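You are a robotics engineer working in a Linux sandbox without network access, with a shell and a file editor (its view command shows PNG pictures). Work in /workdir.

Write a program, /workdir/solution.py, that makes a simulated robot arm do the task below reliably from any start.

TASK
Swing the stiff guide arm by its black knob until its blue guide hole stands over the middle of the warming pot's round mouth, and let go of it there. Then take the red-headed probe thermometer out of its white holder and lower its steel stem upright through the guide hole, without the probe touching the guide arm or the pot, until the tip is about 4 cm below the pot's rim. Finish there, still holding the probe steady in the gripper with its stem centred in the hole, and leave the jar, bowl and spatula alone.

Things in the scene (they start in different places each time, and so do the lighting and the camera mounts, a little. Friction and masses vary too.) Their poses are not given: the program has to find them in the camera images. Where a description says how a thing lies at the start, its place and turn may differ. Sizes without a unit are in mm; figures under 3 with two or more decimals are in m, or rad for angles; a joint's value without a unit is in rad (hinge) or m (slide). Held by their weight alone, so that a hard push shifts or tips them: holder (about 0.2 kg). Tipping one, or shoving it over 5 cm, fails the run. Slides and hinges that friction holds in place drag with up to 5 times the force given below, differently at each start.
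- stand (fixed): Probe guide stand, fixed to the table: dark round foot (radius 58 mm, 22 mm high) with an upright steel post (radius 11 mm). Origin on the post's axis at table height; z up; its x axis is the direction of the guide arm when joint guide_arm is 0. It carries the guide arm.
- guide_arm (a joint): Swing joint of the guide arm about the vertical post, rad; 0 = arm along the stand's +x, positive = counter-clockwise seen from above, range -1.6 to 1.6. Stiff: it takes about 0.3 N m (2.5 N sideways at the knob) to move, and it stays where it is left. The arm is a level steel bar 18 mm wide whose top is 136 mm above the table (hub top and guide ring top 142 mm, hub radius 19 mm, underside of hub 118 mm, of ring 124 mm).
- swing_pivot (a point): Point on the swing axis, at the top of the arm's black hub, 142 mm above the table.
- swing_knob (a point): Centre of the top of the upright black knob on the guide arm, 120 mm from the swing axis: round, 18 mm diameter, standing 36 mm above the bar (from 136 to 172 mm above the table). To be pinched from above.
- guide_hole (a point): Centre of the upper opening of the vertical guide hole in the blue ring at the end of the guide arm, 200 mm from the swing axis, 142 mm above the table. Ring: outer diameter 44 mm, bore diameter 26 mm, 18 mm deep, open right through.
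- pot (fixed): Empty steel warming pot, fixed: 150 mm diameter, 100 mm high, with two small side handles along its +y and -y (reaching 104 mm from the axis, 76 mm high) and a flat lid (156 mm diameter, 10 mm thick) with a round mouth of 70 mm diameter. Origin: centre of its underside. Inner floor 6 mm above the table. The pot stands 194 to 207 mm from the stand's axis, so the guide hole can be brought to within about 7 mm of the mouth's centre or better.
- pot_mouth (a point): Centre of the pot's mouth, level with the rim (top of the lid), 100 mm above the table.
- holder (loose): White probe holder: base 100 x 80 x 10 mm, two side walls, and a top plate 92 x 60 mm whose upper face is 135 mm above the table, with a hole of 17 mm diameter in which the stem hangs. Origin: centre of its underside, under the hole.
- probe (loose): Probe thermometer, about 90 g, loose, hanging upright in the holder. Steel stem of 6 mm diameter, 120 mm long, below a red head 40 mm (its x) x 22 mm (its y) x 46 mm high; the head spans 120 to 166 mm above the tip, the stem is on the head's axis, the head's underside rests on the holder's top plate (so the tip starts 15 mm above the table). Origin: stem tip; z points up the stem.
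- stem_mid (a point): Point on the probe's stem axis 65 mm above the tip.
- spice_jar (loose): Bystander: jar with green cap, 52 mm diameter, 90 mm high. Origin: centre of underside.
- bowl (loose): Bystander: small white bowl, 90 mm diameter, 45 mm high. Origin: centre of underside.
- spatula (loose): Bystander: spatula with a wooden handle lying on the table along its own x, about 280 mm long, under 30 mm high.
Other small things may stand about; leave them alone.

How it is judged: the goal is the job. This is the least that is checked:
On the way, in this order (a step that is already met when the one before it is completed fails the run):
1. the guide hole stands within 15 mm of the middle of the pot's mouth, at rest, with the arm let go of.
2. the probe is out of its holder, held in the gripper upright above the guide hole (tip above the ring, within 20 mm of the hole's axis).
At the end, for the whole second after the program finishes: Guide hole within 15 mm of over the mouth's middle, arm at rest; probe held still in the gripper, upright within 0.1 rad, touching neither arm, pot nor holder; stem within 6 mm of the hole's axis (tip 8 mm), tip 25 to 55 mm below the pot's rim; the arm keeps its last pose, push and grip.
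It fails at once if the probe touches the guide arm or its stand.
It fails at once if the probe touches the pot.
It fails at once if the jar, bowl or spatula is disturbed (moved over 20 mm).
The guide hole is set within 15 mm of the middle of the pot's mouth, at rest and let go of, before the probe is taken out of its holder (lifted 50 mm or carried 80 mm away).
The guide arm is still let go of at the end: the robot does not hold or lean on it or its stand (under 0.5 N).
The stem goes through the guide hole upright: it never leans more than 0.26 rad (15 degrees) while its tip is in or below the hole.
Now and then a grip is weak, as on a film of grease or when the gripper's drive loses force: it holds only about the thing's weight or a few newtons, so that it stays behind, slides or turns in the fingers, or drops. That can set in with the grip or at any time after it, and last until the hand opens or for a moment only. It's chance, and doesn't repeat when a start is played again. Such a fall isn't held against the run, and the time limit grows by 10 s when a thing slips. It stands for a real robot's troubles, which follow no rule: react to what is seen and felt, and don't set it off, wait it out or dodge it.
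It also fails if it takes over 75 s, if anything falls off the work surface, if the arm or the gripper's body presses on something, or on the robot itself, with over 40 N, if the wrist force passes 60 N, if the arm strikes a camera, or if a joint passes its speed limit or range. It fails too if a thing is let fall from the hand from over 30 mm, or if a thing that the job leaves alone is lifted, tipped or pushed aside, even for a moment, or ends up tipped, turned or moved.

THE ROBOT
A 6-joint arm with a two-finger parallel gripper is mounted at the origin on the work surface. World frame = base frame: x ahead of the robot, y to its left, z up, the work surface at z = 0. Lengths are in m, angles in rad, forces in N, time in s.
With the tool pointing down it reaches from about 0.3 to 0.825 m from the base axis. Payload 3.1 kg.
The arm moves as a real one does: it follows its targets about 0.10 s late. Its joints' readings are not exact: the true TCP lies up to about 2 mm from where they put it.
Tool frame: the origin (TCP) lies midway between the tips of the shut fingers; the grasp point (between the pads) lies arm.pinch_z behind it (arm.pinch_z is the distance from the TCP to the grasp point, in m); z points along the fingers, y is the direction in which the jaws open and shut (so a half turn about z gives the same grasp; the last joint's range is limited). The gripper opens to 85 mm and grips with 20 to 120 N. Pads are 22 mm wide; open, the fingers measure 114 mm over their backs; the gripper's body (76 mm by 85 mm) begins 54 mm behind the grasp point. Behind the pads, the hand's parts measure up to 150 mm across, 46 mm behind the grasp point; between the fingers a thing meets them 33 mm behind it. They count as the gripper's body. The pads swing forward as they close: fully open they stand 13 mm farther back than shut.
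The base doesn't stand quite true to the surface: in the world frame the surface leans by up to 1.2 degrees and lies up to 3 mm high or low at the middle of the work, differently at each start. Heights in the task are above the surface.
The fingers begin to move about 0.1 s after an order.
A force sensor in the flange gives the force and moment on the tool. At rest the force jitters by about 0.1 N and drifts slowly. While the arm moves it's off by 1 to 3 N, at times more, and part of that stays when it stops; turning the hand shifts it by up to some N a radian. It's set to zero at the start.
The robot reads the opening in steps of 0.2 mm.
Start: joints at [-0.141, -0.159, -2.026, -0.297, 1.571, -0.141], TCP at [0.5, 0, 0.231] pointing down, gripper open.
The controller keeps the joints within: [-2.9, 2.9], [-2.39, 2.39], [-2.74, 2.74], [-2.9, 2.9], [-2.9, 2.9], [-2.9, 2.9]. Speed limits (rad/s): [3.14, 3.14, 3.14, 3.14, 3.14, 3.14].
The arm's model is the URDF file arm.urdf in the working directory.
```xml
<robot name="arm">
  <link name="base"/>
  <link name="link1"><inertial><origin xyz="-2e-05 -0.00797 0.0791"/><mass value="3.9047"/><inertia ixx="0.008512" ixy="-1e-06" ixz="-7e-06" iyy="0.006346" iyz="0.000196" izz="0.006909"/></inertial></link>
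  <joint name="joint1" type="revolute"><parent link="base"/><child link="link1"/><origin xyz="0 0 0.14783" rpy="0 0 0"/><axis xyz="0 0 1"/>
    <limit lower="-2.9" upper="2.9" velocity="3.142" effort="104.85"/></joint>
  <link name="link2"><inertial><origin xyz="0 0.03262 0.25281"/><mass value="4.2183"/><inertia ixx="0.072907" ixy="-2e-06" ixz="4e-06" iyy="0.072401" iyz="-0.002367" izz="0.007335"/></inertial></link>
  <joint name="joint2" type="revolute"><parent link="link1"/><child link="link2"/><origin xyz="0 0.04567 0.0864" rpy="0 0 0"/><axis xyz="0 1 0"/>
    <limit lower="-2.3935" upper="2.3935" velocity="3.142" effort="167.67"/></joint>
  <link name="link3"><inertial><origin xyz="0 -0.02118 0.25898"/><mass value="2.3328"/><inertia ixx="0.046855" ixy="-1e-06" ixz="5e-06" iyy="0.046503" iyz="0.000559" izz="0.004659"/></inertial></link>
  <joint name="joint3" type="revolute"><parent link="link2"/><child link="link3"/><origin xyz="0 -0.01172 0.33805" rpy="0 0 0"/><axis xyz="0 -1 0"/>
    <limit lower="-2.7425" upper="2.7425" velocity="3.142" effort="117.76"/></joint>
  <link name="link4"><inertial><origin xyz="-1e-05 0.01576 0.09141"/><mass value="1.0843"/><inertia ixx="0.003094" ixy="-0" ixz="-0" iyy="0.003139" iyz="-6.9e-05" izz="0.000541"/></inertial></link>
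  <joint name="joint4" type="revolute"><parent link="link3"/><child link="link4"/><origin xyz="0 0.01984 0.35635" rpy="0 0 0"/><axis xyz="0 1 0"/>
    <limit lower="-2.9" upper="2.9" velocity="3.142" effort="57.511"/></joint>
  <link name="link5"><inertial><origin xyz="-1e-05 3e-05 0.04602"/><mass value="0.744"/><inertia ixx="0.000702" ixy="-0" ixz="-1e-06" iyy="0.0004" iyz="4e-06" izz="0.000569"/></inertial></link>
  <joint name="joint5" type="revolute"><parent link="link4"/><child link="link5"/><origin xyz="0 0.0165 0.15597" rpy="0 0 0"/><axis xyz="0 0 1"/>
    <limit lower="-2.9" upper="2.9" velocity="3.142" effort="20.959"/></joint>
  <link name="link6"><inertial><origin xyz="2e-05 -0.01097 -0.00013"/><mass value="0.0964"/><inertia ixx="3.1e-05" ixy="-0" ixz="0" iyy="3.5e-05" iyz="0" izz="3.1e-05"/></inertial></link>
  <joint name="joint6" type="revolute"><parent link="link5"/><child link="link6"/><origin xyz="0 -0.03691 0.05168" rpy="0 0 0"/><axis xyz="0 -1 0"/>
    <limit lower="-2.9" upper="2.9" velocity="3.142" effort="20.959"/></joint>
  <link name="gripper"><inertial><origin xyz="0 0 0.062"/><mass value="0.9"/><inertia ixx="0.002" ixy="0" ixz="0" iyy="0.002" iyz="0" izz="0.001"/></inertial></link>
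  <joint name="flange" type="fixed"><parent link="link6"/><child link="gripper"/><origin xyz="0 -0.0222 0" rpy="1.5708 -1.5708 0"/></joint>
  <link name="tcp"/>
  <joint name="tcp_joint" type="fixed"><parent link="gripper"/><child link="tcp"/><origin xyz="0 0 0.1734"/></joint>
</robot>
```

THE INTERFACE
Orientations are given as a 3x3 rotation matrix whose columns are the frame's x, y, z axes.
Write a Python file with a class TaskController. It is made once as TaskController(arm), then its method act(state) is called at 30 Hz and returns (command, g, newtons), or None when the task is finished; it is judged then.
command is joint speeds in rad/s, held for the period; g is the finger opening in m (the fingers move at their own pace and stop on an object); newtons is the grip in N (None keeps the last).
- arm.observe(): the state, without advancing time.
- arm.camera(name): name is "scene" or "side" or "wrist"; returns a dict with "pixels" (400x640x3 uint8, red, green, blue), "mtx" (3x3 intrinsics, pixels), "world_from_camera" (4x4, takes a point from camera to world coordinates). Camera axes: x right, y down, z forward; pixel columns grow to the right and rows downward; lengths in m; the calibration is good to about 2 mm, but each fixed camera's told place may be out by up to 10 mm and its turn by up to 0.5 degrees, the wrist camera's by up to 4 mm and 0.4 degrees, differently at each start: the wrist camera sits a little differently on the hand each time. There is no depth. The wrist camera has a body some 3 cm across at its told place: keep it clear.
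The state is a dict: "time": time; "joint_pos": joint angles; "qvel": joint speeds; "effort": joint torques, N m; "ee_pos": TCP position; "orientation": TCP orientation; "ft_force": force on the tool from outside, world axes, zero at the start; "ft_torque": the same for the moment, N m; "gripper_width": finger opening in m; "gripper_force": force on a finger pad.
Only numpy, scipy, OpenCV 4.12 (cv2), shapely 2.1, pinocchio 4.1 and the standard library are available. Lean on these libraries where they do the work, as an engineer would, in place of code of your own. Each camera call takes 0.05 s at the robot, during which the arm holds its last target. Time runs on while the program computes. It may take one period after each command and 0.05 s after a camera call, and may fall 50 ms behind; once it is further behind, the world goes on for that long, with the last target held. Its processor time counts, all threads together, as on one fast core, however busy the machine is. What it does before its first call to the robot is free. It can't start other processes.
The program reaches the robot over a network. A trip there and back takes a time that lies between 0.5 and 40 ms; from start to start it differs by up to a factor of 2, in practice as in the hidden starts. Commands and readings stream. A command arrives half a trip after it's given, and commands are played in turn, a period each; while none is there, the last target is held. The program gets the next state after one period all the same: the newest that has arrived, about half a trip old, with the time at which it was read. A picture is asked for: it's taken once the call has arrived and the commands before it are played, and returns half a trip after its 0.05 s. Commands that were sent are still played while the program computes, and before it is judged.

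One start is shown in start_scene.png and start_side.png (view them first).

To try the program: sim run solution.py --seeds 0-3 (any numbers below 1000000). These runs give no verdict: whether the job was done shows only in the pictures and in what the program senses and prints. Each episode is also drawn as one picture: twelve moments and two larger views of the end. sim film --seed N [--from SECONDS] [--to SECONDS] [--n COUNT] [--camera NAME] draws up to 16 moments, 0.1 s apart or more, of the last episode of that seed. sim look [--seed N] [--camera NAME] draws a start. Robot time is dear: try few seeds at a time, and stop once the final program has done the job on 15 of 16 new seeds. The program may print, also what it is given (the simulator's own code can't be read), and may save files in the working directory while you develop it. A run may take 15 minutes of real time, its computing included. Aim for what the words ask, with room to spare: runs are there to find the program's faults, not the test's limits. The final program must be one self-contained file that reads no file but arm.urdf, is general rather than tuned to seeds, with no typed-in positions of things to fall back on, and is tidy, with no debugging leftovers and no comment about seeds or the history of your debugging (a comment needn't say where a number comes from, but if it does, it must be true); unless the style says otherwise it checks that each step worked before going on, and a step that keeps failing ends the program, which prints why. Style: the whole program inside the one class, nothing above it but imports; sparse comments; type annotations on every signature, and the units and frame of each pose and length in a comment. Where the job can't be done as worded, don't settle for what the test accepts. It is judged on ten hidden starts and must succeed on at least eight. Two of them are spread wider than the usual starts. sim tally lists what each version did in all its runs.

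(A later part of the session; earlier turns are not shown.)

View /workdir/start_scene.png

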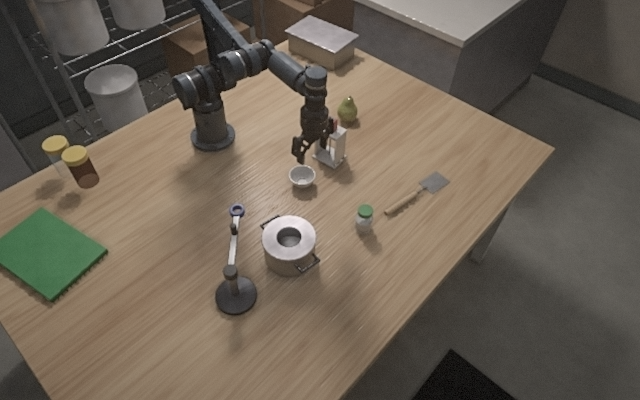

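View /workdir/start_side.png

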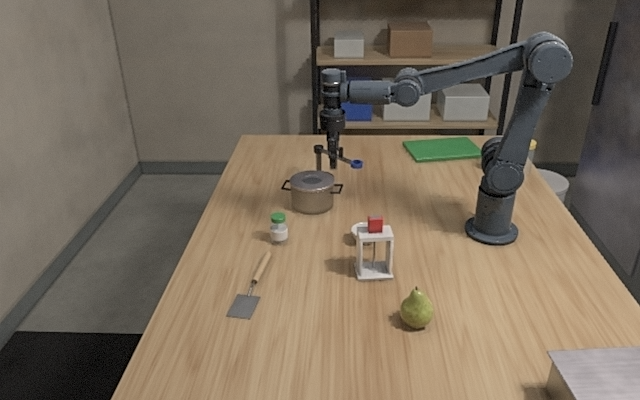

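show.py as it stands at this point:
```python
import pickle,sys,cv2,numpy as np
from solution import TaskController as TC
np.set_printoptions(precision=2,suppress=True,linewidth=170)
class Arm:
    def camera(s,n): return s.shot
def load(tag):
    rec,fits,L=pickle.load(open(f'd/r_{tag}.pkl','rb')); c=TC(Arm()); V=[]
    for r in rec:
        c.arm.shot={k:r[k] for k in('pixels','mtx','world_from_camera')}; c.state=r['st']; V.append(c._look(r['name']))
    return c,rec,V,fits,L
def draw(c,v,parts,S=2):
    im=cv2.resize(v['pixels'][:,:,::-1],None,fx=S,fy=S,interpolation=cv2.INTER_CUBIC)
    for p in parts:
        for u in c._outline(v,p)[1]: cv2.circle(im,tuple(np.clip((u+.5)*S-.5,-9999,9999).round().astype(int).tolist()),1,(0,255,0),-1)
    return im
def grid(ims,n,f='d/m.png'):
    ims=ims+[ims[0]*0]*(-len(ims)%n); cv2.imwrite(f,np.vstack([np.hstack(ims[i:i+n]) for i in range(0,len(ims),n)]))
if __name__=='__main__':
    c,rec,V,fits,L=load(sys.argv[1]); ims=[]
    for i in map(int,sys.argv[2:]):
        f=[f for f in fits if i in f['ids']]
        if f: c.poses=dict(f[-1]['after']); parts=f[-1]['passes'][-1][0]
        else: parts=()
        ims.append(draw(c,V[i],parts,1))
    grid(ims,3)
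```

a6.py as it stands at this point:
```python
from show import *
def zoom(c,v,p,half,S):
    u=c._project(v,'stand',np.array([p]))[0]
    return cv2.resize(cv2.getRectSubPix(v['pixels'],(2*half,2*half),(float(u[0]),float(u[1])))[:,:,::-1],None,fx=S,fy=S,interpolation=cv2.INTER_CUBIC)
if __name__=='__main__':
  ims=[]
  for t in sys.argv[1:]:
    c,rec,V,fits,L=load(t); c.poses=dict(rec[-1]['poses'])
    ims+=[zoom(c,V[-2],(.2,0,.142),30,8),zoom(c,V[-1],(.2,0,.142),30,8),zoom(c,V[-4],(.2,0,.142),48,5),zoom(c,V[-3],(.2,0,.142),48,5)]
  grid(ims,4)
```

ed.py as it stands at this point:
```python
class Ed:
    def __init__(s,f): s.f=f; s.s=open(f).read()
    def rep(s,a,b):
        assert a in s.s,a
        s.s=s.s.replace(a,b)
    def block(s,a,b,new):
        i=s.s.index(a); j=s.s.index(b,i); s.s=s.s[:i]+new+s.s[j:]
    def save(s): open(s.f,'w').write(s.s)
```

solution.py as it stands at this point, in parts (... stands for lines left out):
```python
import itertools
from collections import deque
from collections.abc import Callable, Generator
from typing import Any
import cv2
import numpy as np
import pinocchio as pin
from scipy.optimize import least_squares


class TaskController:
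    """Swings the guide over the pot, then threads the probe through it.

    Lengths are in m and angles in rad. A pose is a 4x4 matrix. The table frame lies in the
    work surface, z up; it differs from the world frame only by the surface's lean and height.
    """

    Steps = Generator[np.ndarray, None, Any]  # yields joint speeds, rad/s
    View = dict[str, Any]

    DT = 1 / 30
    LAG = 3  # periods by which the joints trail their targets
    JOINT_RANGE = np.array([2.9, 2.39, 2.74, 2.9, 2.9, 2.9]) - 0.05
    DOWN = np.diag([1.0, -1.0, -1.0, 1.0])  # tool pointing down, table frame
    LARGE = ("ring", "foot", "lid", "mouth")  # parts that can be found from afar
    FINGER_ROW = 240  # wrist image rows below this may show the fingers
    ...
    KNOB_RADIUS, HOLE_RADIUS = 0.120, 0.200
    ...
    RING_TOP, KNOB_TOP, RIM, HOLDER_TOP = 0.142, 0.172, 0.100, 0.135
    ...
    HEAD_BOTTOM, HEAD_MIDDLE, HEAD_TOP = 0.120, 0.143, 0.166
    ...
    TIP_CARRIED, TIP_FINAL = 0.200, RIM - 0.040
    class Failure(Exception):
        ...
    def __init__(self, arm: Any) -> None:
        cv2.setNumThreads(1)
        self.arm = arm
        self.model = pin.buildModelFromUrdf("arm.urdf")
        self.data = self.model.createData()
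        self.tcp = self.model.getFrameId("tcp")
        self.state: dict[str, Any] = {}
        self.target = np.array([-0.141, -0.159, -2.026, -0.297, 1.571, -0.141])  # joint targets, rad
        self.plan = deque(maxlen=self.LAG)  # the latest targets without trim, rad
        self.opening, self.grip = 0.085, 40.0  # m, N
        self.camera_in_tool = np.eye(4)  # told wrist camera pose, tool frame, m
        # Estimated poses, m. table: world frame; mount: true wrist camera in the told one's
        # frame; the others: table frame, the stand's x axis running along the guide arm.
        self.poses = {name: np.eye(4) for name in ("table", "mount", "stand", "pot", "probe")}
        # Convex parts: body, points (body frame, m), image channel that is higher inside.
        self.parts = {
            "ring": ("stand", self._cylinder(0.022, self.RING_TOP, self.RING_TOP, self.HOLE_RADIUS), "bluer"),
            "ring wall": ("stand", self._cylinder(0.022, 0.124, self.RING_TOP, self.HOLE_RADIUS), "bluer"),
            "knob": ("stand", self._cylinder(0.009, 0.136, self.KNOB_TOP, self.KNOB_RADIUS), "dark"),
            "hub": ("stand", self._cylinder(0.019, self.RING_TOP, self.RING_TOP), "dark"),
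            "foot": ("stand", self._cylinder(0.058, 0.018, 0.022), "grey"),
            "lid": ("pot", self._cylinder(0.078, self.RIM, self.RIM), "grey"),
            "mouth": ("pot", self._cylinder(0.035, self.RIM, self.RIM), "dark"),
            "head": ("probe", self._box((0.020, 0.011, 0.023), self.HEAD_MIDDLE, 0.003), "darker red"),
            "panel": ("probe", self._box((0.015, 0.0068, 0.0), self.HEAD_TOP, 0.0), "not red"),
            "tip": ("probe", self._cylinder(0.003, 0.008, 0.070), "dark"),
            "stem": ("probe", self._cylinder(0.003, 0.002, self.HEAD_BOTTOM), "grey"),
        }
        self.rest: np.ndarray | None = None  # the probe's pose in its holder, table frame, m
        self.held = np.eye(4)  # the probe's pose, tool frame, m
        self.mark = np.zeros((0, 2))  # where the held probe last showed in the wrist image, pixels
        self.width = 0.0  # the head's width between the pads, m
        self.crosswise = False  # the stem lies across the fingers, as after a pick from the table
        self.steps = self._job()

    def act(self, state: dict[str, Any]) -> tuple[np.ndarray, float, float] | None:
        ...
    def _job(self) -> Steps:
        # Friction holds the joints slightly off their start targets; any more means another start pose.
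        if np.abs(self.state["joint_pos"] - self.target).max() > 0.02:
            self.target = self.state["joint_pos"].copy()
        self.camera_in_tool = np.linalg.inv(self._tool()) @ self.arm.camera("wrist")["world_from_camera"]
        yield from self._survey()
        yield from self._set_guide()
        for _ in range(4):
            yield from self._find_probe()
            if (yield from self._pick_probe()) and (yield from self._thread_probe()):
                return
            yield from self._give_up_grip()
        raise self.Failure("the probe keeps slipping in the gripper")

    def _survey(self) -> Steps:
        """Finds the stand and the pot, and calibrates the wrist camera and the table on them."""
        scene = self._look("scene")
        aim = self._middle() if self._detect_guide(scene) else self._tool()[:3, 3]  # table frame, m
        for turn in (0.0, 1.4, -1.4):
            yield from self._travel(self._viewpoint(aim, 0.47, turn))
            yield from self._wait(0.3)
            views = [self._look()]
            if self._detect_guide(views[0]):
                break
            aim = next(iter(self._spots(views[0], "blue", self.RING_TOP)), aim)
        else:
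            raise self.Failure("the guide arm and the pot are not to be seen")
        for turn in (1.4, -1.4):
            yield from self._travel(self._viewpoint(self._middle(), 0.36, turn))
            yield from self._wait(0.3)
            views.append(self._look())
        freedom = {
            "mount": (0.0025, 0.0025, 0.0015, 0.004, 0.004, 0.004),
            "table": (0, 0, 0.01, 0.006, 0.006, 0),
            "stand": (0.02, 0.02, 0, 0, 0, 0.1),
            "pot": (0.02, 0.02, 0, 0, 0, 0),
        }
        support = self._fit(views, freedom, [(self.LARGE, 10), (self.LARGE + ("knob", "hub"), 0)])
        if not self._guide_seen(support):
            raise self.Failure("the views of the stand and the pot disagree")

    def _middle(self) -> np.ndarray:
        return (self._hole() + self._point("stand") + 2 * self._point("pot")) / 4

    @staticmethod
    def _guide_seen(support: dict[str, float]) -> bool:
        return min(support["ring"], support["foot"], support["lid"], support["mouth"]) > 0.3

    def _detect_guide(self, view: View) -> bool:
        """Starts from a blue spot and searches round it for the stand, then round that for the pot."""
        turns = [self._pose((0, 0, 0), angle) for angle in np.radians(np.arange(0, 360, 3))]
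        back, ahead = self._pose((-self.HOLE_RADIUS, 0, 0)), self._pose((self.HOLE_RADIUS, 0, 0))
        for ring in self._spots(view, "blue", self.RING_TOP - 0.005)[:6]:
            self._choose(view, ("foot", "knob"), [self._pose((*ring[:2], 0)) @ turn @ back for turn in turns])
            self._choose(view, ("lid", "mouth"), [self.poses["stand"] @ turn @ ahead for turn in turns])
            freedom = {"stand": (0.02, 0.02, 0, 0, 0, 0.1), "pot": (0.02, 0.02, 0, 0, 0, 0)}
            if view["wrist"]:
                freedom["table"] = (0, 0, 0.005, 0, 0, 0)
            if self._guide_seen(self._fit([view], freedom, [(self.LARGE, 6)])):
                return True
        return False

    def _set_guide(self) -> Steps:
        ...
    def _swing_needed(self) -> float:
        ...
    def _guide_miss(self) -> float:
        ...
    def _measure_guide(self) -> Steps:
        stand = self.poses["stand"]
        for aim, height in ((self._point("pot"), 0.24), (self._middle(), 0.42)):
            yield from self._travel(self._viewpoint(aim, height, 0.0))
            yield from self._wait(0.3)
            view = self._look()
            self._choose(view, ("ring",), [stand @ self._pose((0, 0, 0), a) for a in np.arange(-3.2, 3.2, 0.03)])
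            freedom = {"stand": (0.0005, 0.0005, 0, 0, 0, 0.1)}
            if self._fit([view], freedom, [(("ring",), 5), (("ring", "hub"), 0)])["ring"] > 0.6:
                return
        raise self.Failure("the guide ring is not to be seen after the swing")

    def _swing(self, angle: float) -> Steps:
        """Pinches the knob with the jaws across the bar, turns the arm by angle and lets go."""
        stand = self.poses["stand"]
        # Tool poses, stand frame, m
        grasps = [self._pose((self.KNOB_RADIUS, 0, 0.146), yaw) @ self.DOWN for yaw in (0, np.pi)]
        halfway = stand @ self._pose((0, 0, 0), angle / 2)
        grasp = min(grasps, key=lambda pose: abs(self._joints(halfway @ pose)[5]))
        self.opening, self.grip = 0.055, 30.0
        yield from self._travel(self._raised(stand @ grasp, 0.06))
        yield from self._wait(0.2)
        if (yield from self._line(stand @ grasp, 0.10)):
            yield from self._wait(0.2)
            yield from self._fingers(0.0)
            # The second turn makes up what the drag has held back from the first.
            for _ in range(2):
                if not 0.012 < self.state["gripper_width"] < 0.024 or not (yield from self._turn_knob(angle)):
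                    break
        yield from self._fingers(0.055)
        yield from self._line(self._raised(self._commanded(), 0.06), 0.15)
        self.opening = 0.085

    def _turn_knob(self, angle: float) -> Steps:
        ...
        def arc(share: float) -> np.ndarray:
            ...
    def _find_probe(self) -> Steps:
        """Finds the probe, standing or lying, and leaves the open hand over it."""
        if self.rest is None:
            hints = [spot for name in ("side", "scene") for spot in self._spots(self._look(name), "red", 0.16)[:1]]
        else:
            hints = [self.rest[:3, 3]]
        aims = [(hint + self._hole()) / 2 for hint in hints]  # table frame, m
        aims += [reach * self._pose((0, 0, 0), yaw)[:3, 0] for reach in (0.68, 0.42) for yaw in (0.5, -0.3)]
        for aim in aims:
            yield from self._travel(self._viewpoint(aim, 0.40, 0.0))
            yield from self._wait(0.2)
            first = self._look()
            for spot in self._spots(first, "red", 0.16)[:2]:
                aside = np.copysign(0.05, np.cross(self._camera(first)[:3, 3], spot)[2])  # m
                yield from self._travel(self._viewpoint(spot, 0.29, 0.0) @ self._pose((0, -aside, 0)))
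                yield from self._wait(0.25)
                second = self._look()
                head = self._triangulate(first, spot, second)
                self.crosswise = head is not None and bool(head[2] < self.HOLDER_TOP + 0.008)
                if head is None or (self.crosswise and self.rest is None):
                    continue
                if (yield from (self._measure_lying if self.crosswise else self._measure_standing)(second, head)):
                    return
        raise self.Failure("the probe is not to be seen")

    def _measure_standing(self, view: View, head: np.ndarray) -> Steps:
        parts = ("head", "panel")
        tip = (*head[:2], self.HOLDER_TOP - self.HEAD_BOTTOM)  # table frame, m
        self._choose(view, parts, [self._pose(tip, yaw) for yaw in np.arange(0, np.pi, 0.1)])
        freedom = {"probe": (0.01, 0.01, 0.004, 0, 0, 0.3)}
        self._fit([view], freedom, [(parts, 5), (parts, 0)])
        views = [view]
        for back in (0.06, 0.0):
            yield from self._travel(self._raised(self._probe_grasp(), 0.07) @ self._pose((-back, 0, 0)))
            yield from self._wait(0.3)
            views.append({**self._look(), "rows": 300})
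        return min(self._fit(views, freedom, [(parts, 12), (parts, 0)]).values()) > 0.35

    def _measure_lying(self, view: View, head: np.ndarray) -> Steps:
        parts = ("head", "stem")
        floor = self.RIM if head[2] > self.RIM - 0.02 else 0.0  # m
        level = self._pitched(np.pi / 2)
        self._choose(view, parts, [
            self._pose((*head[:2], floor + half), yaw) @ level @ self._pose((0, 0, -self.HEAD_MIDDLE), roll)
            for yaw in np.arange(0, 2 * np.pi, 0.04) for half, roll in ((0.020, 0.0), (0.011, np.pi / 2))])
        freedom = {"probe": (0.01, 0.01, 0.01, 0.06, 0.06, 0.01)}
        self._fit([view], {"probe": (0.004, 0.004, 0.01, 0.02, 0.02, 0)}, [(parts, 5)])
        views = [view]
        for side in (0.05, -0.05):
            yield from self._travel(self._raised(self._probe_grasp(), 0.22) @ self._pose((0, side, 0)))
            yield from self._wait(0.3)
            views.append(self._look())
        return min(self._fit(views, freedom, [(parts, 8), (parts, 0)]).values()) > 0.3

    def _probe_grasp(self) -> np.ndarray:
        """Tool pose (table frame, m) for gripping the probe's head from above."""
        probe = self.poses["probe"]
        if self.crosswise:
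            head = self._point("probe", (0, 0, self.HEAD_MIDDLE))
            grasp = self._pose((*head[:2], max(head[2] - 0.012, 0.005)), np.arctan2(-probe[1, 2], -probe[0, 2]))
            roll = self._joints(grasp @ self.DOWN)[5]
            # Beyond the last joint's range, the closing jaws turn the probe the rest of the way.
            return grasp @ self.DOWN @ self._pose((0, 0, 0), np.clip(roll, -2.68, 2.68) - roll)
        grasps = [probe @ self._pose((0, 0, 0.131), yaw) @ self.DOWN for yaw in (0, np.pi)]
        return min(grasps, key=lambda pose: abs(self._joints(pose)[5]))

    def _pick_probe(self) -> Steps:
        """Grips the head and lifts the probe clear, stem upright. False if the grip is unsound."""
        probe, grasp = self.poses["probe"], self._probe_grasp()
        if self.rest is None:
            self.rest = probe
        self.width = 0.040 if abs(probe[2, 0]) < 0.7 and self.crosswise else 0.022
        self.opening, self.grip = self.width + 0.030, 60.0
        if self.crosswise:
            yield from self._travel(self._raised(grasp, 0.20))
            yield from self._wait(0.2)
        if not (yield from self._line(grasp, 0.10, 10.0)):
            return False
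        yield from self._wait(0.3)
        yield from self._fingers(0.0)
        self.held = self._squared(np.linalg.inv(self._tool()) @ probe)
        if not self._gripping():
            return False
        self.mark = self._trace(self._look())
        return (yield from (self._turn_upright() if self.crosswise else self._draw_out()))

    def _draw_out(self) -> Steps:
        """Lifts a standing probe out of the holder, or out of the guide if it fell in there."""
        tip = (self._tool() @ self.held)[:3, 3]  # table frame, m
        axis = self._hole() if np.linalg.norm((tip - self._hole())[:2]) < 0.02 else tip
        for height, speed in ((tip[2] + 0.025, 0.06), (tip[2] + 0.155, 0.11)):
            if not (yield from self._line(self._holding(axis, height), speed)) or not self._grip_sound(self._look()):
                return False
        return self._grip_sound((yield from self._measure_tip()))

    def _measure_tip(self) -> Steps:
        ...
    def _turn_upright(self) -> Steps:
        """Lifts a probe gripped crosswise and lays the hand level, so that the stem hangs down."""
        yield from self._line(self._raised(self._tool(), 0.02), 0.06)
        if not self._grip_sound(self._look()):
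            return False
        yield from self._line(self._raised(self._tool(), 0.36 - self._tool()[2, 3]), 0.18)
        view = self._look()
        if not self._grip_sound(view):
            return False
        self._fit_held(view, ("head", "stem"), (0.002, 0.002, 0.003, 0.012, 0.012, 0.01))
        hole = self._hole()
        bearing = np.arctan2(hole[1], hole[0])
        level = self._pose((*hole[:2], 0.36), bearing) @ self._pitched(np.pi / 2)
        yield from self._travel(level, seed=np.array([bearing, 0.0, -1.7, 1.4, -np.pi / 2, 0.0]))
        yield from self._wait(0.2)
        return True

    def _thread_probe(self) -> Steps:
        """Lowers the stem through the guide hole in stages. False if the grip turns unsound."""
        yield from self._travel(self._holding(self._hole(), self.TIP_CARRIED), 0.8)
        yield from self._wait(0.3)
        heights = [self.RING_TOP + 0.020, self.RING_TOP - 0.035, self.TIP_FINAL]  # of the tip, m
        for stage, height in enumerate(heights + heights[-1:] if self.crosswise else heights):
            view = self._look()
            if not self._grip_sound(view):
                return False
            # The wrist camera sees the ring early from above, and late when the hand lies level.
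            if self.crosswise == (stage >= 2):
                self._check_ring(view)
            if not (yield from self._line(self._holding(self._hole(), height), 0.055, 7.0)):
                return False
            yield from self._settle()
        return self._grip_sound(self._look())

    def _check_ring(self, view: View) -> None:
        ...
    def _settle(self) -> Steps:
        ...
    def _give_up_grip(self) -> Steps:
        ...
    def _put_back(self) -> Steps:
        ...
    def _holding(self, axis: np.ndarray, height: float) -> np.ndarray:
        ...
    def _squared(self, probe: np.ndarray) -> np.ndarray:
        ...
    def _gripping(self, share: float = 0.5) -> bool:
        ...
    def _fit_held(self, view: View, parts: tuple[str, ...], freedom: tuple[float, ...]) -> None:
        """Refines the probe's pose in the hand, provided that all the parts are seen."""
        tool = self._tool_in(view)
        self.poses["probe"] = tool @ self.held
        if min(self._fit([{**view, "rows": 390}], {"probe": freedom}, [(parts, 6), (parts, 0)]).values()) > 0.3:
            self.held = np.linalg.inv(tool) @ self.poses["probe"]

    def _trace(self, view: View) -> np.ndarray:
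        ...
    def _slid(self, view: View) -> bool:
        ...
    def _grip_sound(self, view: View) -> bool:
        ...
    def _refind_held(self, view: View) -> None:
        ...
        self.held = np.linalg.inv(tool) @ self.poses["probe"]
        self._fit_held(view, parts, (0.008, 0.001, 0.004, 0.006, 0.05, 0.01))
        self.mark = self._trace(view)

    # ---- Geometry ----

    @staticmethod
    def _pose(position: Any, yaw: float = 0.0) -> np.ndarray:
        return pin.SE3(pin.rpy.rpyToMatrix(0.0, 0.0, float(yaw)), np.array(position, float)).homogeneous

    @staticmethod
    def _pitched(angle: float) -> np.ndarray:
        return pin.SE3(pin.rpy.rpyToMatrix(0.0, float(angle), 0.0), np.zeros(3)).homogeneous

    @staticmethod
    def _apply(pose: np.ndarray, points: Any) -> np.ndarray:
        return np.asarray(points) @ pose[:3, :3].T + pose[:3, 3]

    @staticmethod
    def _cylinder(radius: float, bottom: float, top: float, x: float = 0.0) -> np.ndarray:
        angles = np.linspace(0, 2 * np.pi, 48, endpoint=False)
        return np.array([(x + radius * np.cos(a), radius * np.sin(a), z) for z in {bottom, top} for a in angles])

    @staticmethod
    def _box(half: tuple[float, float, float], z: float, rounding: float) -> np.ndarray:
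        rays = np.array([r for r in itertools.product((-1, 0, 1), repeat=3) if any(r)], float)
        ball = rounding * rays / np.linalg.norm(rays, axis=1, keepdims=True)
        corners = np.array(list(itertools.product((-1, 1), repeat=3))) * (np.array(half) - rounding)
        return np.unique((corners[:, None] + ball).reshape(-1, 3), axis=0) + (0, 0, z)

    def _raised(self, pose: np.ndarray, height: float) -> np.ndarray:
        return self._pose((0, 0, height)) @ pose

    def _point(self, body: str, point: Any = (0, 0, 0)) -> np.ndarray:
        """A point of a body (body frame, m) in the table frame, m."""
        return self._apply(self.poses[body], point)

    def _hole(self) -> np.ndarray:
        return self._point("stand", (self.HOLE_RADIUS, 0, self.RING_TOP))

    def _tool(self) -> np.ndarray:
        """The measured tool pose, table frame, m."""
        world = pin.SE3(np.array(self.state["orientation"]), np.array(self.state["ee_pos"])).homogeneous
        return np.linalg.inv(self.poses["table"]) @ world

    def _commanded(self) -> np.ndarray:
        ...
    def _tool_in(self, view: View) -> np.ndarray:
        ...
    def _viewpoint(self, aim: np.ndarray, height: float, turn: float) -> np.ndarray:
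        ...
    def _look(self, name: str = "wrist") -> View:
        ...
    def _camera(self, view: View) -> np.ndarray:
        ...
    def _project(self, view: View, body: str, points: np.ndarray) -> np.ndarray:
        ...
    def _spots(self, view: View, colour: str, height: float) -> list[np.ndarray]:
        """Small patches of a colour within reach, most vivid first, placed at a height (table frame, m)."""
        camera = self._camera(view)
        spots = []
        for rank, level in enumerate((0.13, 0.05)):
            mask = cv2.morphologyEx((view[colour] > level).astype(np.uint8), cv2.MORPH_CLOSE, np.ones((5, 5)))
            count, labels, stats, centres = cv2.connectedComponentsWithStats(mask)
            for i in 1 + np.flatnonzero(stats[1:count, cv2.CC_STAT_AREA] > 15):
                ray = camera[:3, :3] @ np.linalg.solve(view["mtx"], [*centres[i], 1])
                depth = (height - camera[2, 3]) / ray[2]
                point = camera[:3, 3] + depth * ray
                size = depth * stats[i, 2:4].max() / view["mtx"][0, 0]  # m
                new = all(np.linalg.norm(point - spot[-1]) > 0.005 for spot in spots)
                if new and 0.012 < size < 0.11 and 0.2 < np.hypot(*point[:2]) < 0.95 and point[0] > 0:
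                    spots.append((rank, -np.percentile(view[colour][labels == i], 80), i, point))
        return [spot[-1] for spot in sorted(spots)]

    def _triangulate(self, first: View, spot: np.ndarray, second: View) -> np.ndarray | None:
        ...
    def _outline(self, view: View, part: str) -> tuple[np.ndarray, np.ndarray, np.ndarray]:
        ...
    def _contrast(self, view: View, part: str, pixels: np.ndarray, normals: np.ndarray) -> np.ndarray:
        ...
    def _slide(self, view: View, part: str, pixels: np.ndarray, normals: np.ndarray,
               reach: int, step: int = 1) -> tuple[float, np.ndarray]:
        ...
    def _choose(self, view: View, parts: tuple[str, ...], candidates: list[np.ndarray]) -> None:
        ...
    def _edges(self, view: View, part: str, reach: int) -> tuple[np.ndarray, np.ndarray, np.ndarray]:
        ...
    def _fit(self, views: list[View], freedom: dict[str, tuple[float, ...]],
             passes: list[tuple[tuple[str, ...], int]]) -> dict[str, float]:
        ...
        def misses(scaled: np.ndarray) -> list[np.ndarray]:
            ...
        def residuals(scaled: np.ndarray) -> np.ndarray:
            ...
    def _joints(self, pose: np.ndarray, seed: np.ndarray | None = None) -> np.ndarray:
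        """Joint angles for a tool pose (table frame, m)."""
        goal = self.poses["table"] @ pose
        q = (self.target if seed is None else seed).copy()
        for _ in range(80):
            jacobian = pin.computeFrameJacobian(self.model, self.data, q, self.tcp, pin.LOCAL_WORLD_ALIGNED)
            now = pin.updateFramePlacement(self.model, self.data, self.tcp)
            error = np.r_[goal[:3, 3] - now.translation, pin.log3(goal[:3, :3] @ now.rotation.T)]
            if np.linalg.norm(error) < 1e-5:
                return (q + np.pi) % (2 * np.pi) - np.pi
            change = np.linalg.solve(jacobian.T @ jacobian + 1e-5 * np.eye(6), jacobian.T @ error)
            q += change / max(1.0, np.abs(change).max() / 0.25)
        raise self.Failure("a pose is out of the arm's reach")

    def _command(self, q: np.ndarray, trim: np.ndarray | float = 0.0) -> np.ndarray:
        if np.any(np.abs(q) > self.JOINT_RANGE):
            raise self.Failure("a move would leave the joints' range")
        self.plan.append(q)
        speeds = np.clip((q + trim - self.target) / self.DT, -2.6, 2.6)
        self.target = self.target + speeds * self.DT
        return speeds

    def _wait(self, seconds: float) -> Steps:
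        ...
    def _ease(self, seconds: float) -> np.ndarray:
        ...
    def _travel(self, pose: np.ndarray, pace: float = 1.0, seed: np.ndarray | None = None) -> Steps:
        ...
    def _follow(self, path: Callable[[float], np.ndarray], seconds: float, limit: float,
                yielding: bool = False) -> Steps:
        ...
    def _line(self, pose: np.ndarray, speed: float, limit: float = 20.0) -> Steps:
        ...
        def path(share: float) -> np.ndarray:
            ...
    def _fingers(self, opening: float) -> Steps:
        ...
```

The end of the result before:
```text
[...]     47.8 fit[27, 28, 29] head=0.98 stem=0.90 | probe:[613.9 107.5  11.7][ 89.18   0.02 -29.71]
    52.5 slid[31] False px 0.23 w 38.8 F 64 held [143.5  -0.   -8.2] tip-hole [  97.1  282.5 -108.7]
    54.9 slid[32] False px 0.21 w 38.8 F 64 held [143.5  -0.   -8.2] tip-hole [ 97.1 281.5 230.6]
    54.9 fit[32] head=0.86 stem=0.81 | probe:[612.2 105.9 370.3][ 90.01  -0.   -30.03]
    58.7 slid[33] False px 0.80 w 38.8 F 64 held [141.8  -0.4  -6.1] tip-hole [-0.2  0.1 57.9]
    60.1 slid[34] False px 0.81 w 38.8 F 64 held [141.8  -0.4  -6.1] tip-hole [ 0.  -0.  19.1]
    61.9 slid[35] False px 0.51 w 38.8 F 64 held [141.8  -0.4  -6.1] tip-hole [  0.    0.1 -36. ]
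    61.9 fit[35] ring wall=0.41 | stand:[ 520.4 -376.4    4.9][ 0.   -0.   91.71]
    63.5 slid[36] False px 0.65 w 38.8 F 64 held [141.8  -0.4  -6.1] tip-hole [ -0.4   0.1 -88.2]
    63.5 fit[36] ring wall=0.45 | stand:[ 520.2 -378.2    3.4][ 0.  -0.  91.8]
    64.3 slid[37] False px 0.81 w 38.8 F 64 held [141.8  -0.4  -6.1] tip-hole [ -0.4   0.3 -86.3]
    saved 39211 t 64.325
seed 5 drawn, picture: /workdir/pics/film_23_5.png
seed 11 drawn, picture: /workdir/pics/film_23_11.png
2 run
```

```bash
cd /workdir; python3 -c "
from show import *
L=load('39211')[4]
for r in L[::3]:
    if 23.8<r[0]<27: print(round(r[0],2),round(r[19]*1e3,1),round(r[20],1),r[16:19])
"; python3 a6.py 61788 39211
```

View /workdir/d/m.png

View /workdir/pics/film_23_11.png

```text
23.85 21.3 60.5 [-0.34  0.34 -0.68]
23.95 21.3 60.5 [ 0.3   0.28 -0.51]
24.05 21.3 60.5 [ 0.47 -0.41 -0.93]
24.15 21.3 60.5 [ 0.34  0.03 -0.55]
24.25 21.3 60.5 [ 0.37 -0.21 -0.67]
24.41 21.3 60.5 [-0.09  0.2  -1.19]
24.51 21.3 60.5 [ 0.04  0.21 -0.82]
24.61 21.3 60.5 [ 0.01 -0.39 -1.39]
24.71 21.3 60.5 [-1.1  -1.3  -0.76]
24.81 21.3 60.5 [-0.27 -0.68 -0.01]
24.91 21.6 32.0 [ 0.47 -0.92 -0.91]
25.42 21.3 63.6 [ 0.31 -1.33 -1.11]
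25.52 21.3 63.6 [-0.07 -1.07 -0.79]
25.62 21.3 63.6 [ 0.44 -0.3  -1.02]
25.72 21.3 63.6 [ 0.3  -0.29  0.22]
25.82 21.3 63.6 [ 0.14 -0.53  0.12]
25.92 21.3 63.6 [ 0.23 -0.47 -0.26]
26.02 21.3 63.6 [ 0.49 -0.43 -0.31]
26.12 21.3 63.6 [-0.29 -0.07 -0.55]
26.22 21.3 63.6 [-0.56 -0.44 -0.24]
26.32 21.3 63.6 [-0.37 -0.37  0.05]
26.49 21.3 63.6 [-0.22 -0.26 -0.23]
26.59 21.3 63.6 [-0.46 -0.31 -0.31]
26.69 21.3 63.6 [-0.43 -0.7   0.31]
26.79 21.3 63.6 [ 0.82 -0.42  0.63]
26.89 21.3 63.6 [-1.11 -0.47  0.41]
26.99 21.3 63.6 [ 0.29  0.36 -0.27]
```

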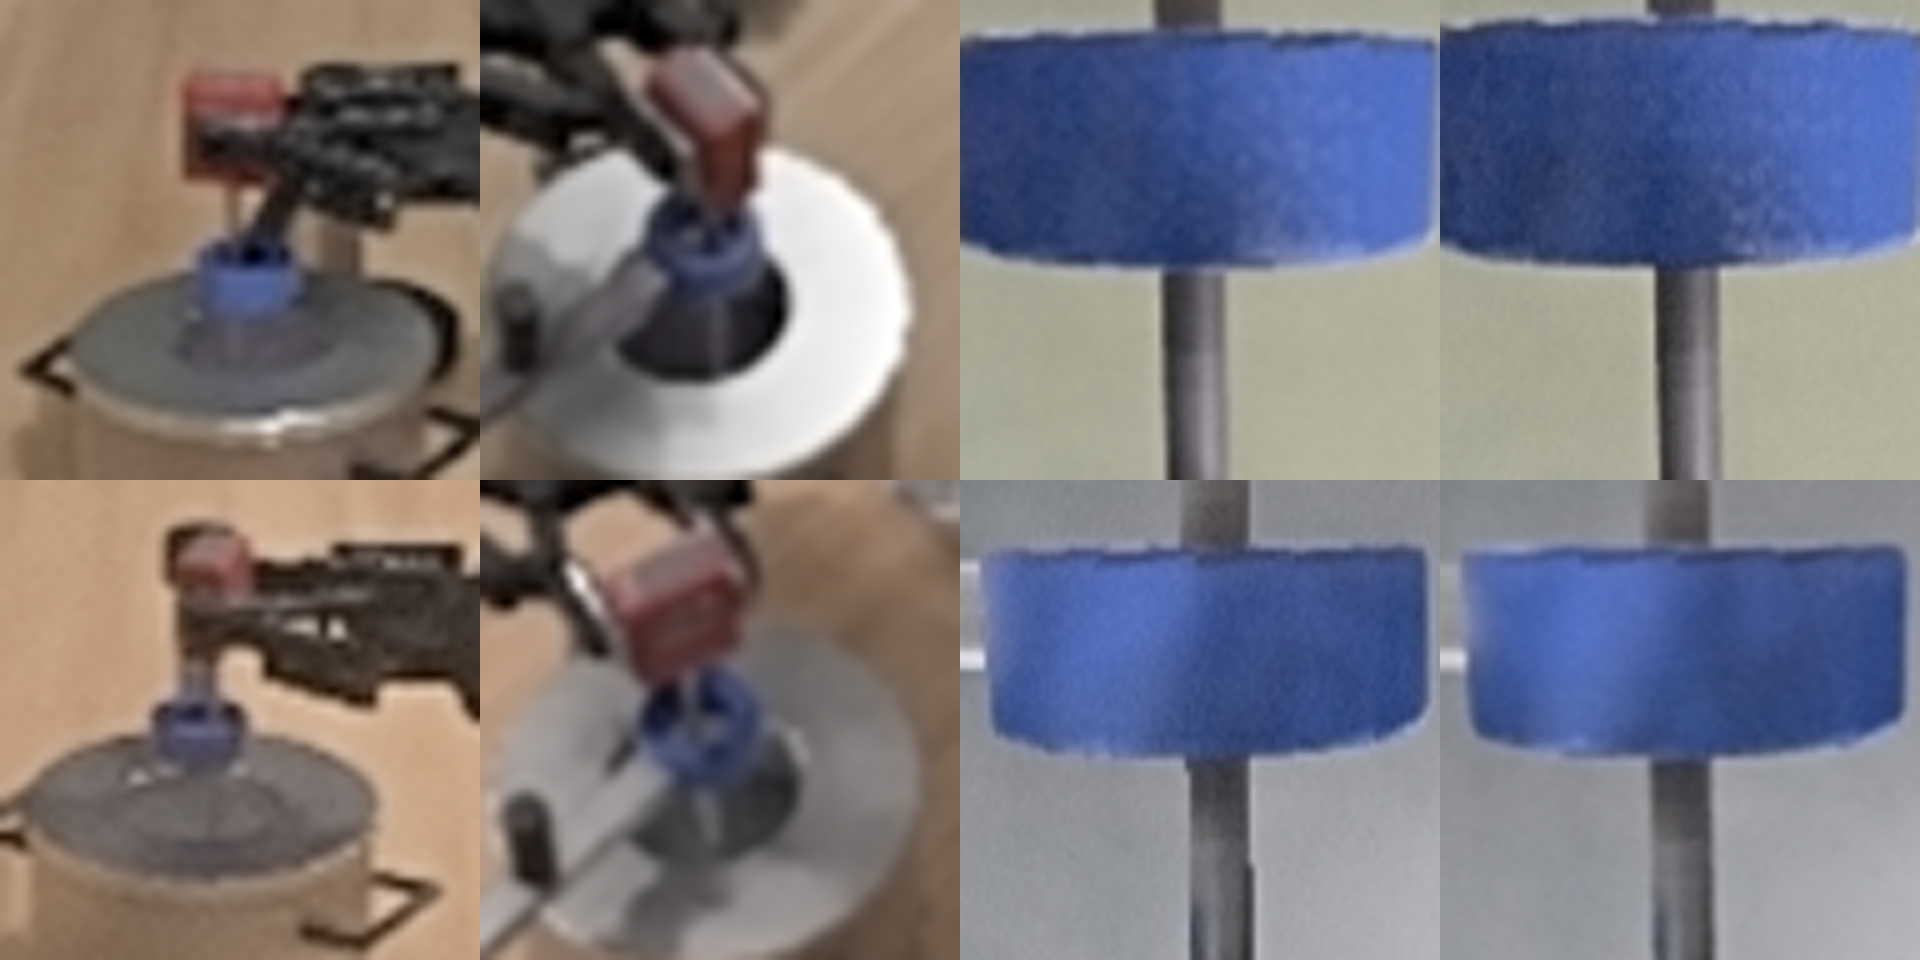

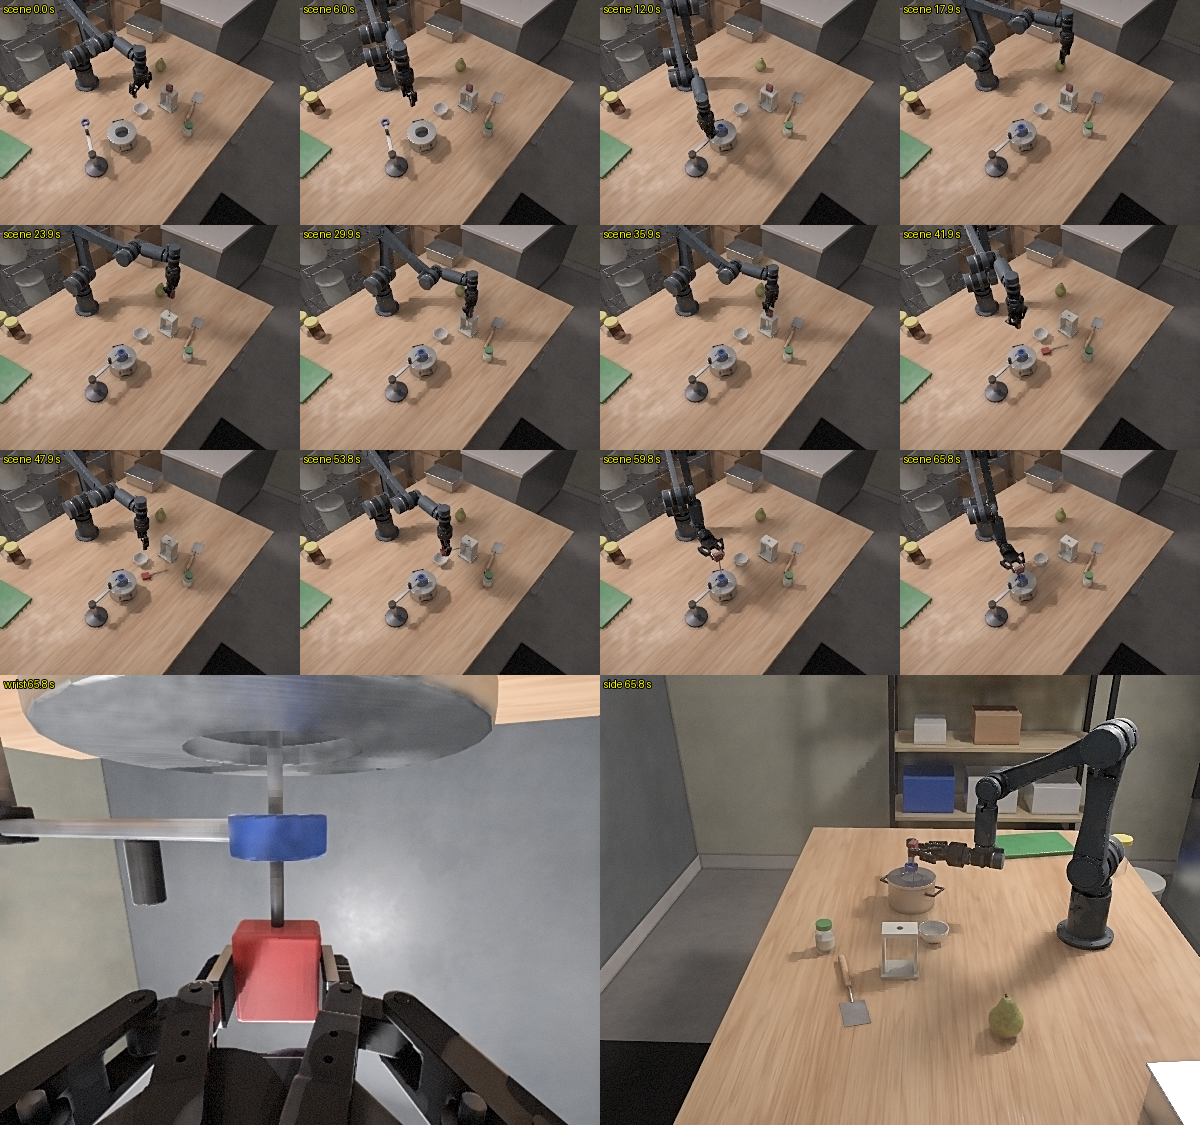

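```bash
cd /workdir; python3 - <<'E'
from ed import Ed
e=Ed('solution.py')
e.rep('''        halfway = stand @ self._pose((0, 0, 0), angle / 2)
        grasp = min(grasps, key=lambda pose: abs(self._joints(halfway @ pose)[5]))
''','''        halfway = stand @ self._pose((0, 0, 0), angle / 2)  # table frame, m
        grasp = grasps[self._least_roll([halfway @ pose for pose in grasps])]
''')
e.rep('''        return min(grasps, key=lambda pose: abs(self._joints(pose)[5]))''','''        return grasps[self._least_roll(grasps)]''')
e.rep('''    def _command(self''','''    def _least_roll(self, poses: list[np.ndarray]) -> int:
        """Which tool pose (table frame, m) leaves the last joint nearest the middle of its range."""
        return int(np.argmin([abs(self._joints(pose)[5]) for pose in poses]))

    def _command(self''')
e.rep('''self._thread_probe()):
                return
''','''self._thread_probe()):
                print(f"Done: probe threaded, guide hole {1000 * self._guide_miss():.0f} mm from the mouth's middle")
                return
            print("The grip on the probe is unsound: gripping again")
''')
e.rep('''        stand = self.poses["stand"]
''','''        stand = self.poses["stand"]  # table frame, m
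''')
e.rep('''        freedom = {
            "mount"''','''        freedom = {  # m and rad, each in its own frame
            "mount"''')
e.rep('''    def _middle(self) -> np.ndarray:
''','''    def _middle(self) -> np.ndarray:
        """A point from above which stand, ring and pot are all in view, table frame, m."""
''')
e.rep('''self._pose((self.HOLE_RADIUS, 0, 0))
''','''self._pose((self.HOLE_RADIUS, 0, 0))  # stand frame, m
''')
e.rep('''(self._middle(), 0.42)):''','''(self._middle(), 0.42)):  # table frame, m''')
e.rep('''        self.opening, self.grip = 0.055, 30.0
''','''        self.opening, self.grip = 0.055, 30.0  # m, N
''')
e.rep('''self.width + 0.030, 60.0
''','''self.width + 0.030, 60.0  # m, N
''')
e.rep('''head: np.ndarray) -> Steps:
        parts = ("head", "panel")''','''head: np.ndarray) -> Steps:
        """Fits an upright probe whose head is near a point (table frame, m). False if it is not there."""
        parts = ("head", "panel")''')
e.rep('''head: np.ndarray) -> Steps:
        parts = ("head", "stem")''','''head: np.ndarray) -> Steps:
        """Fits a probe lying on the table or the lid, its head near a point (table frame, m)."""
        parts = ("head", "stem")''')
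e.rep('else 0.0  # m\n','else 0.0  # table frame, m\n')
e.rep('for back in (0.06, 0.0):','for back in (0.06, 0.0):  # tool frame, m')
e.rep('for side in (0.05, -0.05):','for side in (0.05, -0.05):  # tool frame, m')
e.rep('spot)[2])  # m','spot)[2])  # tool frame, m')
e.rep('self.poses["probe"], self._probe_grasp()','self.poses["probe"], self._probe_grasp()  # table frame, m')
e.rep('else 0.022\n','else 0.022  # m\n')
e.rep('(tip[2] + 0.155, 0.11)):','(tip[2] + 0.155, 0.11)):  # table frame, m; m/s')
e.rep('''        hole = self._hole()
        bearing''','''        hole = self._hole()  # table frame, m
        bearing''')
e.rep('bearing) @ self._pitched(np.pi / 2)','bearing) @ self._pitched(np.pi / 2)  # table frame, m')
e.rep('# of the tip, m','# tip, table frame, m')
e.rep('''        tool = self._tool_in(view)
''','''        tool = self._tool_in(view)  # table frame, m
''')
e.rep('''    def _raised(self, pose: np.ndarray, height: float) -> np.ndarray:
''','''    def _raised(self, pose: np.ndarray, height: float) -> np.ndarray:
        """A pose moved up by a height, table frame, m."""
''')
e.rep('''    def _hole(self) -> np.ndarray:
''','''    def _hole(self) -> np.ndarray:
        """The guide hole's upper opening, table frame, m."""
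''')
e.rep('''x: float = 0.0) -> np.ndarray:
''','''x: float = 0.0) -> np.ndarray:
        """Rim points of an upright cylinder, body frame, m."""
''')
e.rep('''rounding: float) -> np.ndarray:
''','''rounding: float) -> np.ndarray:
        """Corner points of a rounded box centred at height z, body frame, m."""
''')
e.rep('''yaw: float = 0.0) -> np.ndarray:
''','''yaw: float = 0.0) -> np.ndarray:
        """Pose at a position (m, in the caller's frame), turned about z."""
''')
e.rep('''        camera = self._camera(view)
''','''        camera = self._camera(view)  # table frame, m
''')
e.rep('goal = self.poses["table"] @ pose\n','goal = self.poses["table"] @ pose  # world frame, m\n')
e.rep('''    Lengths are in m and angles in rad. A pose is a 4x4 matrix. The table frame lies in the
    work surface, z up; it differs from the world frame only by the surface's lean and height.
''','''    Lengths are in m and angles in rad. A pose is a 4x4 matrix. The table frame lies in the
    work surface, z up; it differs from the world frame only by the surface's lean and height.
    Heights and clearances of moves are in the table frame; a fit's freedom is in the body's own.
''')
e.rep('''        self.plan = deque(''','''        self.plan: deque[np.ndarray] = deque(''')
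e.save()
E
awk 'length>120{print FILENAME": "FNR}' solution.py; grep -n lambda solution.py; sed -n 280,480p solution.py; python3 -c "import solution; solution.TaskController(None)"
```

```text
        grasps = [probe @ self._pose((0, 0, 0.131), yaw) @ self.DOWN for yaw in (0, np.pi)]
        return grasps[self._least_roll(grasps)]

    def _pick_probe(self) -> Steps:
        """Grips the head and lifts the probe clear, stem upright. False if the grip is unsound."""
        probe, grasp = self.poses["probe"], self._probe_grasp()  # table frame, m
        if self.rest is None:
            self.rest = probe
        self.width = 0.040 if abs(probe[2, 0]) < 0.7 and self.crosswise else 0.022  # m
        self.opening, self.grip = self.width + 0.030, 60.0  # m, N
        if self.crosswise:
            yield from self._travel(self._raised(grasp, 0.20))
            yield from self._wait(0.2)
        if not (yield from self._line(grasp, 0.10, 10.0)):
            return False
        yield from self._wait(0.3)
        yield from self._fingers(0.0)
        self.held = self._squared(np.linalg.inv(self._tool()) @ probe)
        if not self._gripping():
            return False
        self.mark = self._trace(self._look())
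        return (yield from (self._turn_upright() if self.crosswise else self._draw_out()))

    def _draw_out(self) -> Steps:
        """Lifts a standing probe out of the holder, or out of the guide if it fell in there."""
        tip = (self._tool() @ self.held)[:3, 3]  # table frame, m
        axis = self._hole() if np.linalg.norm((tip - self._hole())[:2]) < 0.02 else tip
        for height, speed in ((tip[2] + 0.025, 0.06), (tip[2] + 0.155, 0.11)):  # table frame, m; m/s
            if not (yield from self._line(self._holding(axis, height), speed)) or not self._grip_sound(self._look()):
                return False
        return self._grip_sound((yield from self._measure_tip()))

    def _measure_tip(self) -> Steps:
        """Measures the held stem's tip against the holder's white plate, and returns the view."""
        yield from self._travel(self._holding(self.rest[:3, 3], self.TIP_CARRIED) @ self._pose((-0.008, 0, 0)))
        yield from self._wait(0.2)
        view = self._look()
        self._fit_held(view, ("head", "panel", "tip"), (0.008, 0.002, 0.003, 0.012, 0.05, 0.02))
        return view

    def _turn_upright(self) -> Steps:
        """Lifts a probe gripped crosswise and lays the hand level, so that the stem hangs down."""
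        yield from self._line(self._raised(self._tool(), 0.02), 0.06)
        if not self._grip_sound(self._look()):
            return False
        yield from self._line(self._raised(self._tool(), 0.36 - self._tool()[2, 3]), 0.18)
        view = self._look()
        if not self._grip_sound(view):
            return False
        self._fit_held(view, ("head", "stem"), (0.002, 0.002, 0.003, 0.012, 0.012, 0.01))
        hole = self._hole()  # table frame, m
        bearing = np.arctan2(hole[1], hole[0])
        level = self._pose((*hole[:2], 0.36), bearing) @ self._pitched(np.pi / 2)  # table frame, m
        yield from self._travel(level, seed=np.array([bearing, 0.0, -1.7, 1.4, -np.pi / 2, 0.0]))
        yield from self._wait(0.2)
        return True

    def _thread_probe(self) -> Steps:
        """Lowers the stem through the guide hole in stages. False if the grip turns unsound."""
        yield from self._travel(self._holding(self._hole(), self.TIP_CARRIED), 0.8)
        yield from self._wait(0.3)
        heights = [self.RING_TOP + 0.020, self.RING_TOP - 0.035, self.TIP_FINAL]  # tip, table frame, m
        for stage, height in enumerate(heights + heights[-1:] if self.crosswise else heights):
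            view = self._look()
            if not self._grip_sound(view):
                return False
            # The wrist camera sees the ring early from above, and late when the hand lies level.
            if self.crosswise == (stage >= 2):
                self._check_ring(view)
            if not (yield from self._line(self._holding(self._hole(), height), 0.055, 7.0)):
                return False
            yield from self._settle()
        return self._grip_sound(self._look())

    def _check_ring(self, view: View) -> None:
        part, reach, height = ("ring wall", 16, 0.004) if self.crosswise else ("ring", 6, 0.0)  # pixels, m
        freedom = {"stand": (0.002, 0.002, height, 0, 0, 0.01)}
        support = self._fit([view], freedom, [((part,), reach), ((part,), 0)])
        if support[part] < (0.2 if self.crosswise else 0.4) or self._guide_miss() > 0.015:
            raise self.Failure("the guide ring is no longer seen over the pot's mouth")

    def _settle(self) -> Steps:
        """Waits for the tip to come to rest on the guide hole's axis, nudging it there if it does not."""
        goal = self.target
        for attempt in range(9):
            yield from self._wait(0.3)
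            error = np.linalg.norm(((self._tool() @ self.held)[:3, 3] - self._hole())[:2])  # m
            if error < (0.001 if attempt < 2 else 0.002):
                return
            if attempt % 3 == 2:
                yield self._command(self.target + goal - self.state["joint_pos"])
        raise self.Failure("the arm does not settle over the guide hole")

    def _give_up_grip(self) -> Steps:
        """Sets the probe down if it is still in the hand, and draws the open hand away."""
        if self._tool()[2, 2] > -0.7:
            raise self.Failure("the probe slipped again after being picked up from the table")
        if self._gripping(0.0) and self.crosswise:
            yield from self._line(self._raised(self._tool(), min(0.0, 0.010 - self._tool()[2, 3])), 0.08, 6.0)
        elif self._gripping(0.0):
            yield from self._put_back()
        yield from self._fingers(self.width + 0.030)
        yield from self._line(self._raised(self._tool(), max(0.02, 0.24 - self._tool()[2, 3])), 0.15)
        self.opening = 0.085

    def _put_back(self) -> Steps:
        hole, bottom = self.rest[:3, 3], self.rest[2, 3] + 0.001  # table frame, m
        for _ in range(3):
            self._refind_held(self._look())
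            tip, head = self._apply(self._tool() @ self.held, [(0, 0, 0), (0, 0, self.HEAD_MIDDLE)])  # table frame, m
            if np.linalg.norm((head - hole)[:2]) < 0.02 and tip[2] < self.HOLDER_TOP - 0.005:
                yield from self._line(self._raised(self._tool(), min(0.0, bottom - tip[2])), 0.08, 7.0)
                return
            yield from self._line(self._raised(self._tool(), max(0.0, self.TIP_CARRIED - tip[2])), 0.11)
            view = yield from self._measure_tip()
            if not self._gripping(0.0):
                return
            if self._slid(view):
                continue
            yield from self._line(self._holding(hole, self.HOLDER_TOP + 0.012), 0.10)
            yield from self._wait(0.3)
            yield from self._line(self._holding(hole, bottom), 0.08, 7.0)
            if not self._gripping(0.0) or (self._tool() @ self.held)[2, 3] < bottom + 0.02:
                return
        raise self.Failure("the slipping probe would not go back into its holder")

    # ---- The probe in the hand ----

    def _holding(self, axis: np.ndarray, height: float) -> np.ndarray:
        """Tool pose that holds the stem upright with its tip at axis's x, y and at height (table frame, m)."""
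        probe = self._tool() @ self.held
        yaw = np.arctan2(probe[1, 0], probe[0, 0])
        return self._pose((*axis[:2], height), yaw) @ np.linalg.inv(self.held)

    def _squared(self, probe: np.ndarray) -> np.ndarray:
        """A probe pose (tool frame, m) once the pads have centred the head and laid its faces on theirs."""
        face = probe[:3, np.abs(probe[1, :2]).argmax()]
        turn = pin.Quaternion.FromTwoVectors(face.copy(), np.array([0.0, np.sign(face[1]), 0.0])).matrix()
        head = self._apply(probe, (0, 0, self.HEAD_MIDDLE)) * (1, 0, 1)
        return pin.SE3(turn @ probe[:3, :3], head).homogeneous @ self._pose((0, 0, -self.HEAD_MIDDLE))

    def _gripping(self, share: float = 0.5) -> bool:
        """Whether the head is between the pads, squeezed with at least this share of the grip."""
        return (abs(self.state["gripper_width"] - self.width) < 0.005
                and self.state["gripper_force"] >= share * self.grip)

    def _fit_held(self, view: View, parts: tuple[str, ...], freedom: tuple[float, ...]) -> None:
        """Refines the probe's pose in the hand, provided that all the parts are seen."""
        tool = self._tool_in(view)  # table frame, m
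        self.poses["probe"] = tool @ self.held
        if min(self._fit([{**view, "rows": 390}], {"probe": freedom}, [(parts, 6), (parts, 0)]).values()) > 0.3:
            self.held = np.linalg.inv(tool) @ self.poses["probe"]

    def _trace(self, view: View) -> np.ndarray:
        """Pixels of the held head's outline: its top panel's, unless that faces away."""
        part = "head" if self.crosswise else "panel"
        self.poses["probe"] = self._tool_in(view) @ self.held
        support = self._fit([{**view, "rows": 390}], {"probe": (0.005, 0.005, 0.005, 0, 0, 0)},
                            [((part,), 16), ((part,), 0)])
        return self._project(view, "probe", self.parts[part][1]) * (1 if support[part] > 0.2 else np.nan)

    def _slid(self, view: View) -> bool:
        near = self.mark[:, 1] < self.mark[:, 1].mean()  # the palm may hide the far half
        shift = np.abs(self._trace(view) - self.mark)[near]  # pixels
        return not (shift.size and shift.max() < (5.0 if self.crosswise else 1.2))

    def _grip_sound(self, view: View) -> bool:
        return self._gripping() and not self._slid(view)

    def _refind_held(self, view: View) -> None:
        """Finds the probe again after it has slid or turned between the pads."""
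        tool, parts = self._tool_in(view), ("head", "panel")
        head = self._pose((0, 0, self.HEAD_MIDDLE))  # probe frame, m
        self._choose({**view, "rows": 390}, parts, [
            tool @ self.held @ head @ self._pose((x, 0, z)) @ self._pitched(pitch) @ np.linalg.inv(head)
            for x in np.arange(-0.009, 0.01, 0.003) for z in np.arange(-0.033, 0.01, 0.003)
            for pitch in np.arange(-0.24, 0.25, 0.06)])
        self.held = np.linalg.inv(tool) @ self.poses["probe"]
        self._fit_held(view, parts, (0.008, 0.001, 0.004, 0.006, 0.05, 0.01))
        self.mark = self._trace(view)

    # ---- Geometry ----

    @staticmethod
    def _pose(position: Any, yaw: float = 0.0) -> np.ndarray:
        """Pose at a position (m, in the caller's frame), turned about z."""
        return pin.SE3(pin.rpy.rpyToMatrix(0.0, 0.0, float(yaw)), np.array(position, float)).homogeneous

    @staticmethod
    def _pitched(angle: float) -> np.ndarray:
        return pin.SE3(pin.rpy.rpyToMatrix(0.0, float(angle), 0.0), np.zeros(3)).homogeneous

    @staticmethod
    def _apply(pose: np.ndarray, points: Any) -> np.ndarray:
        return np.asarray(points) @ pose[:3, :3].T + pose[:3, 3]

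    @staticmethod
    def _cylinder(radius: float, bottom: float, top: float, x: float = 0.0) -> np.ndarray:
        """Rim points of an upright cylinder, body frame, m."""
        angles = np.linspace(0, 2 * np.pi, 48, endpoint=False)
        return np.array([(x + radius * np.cos(a), radius * np.sin(a), z) for z in {bottom, top} for a in angles])
```

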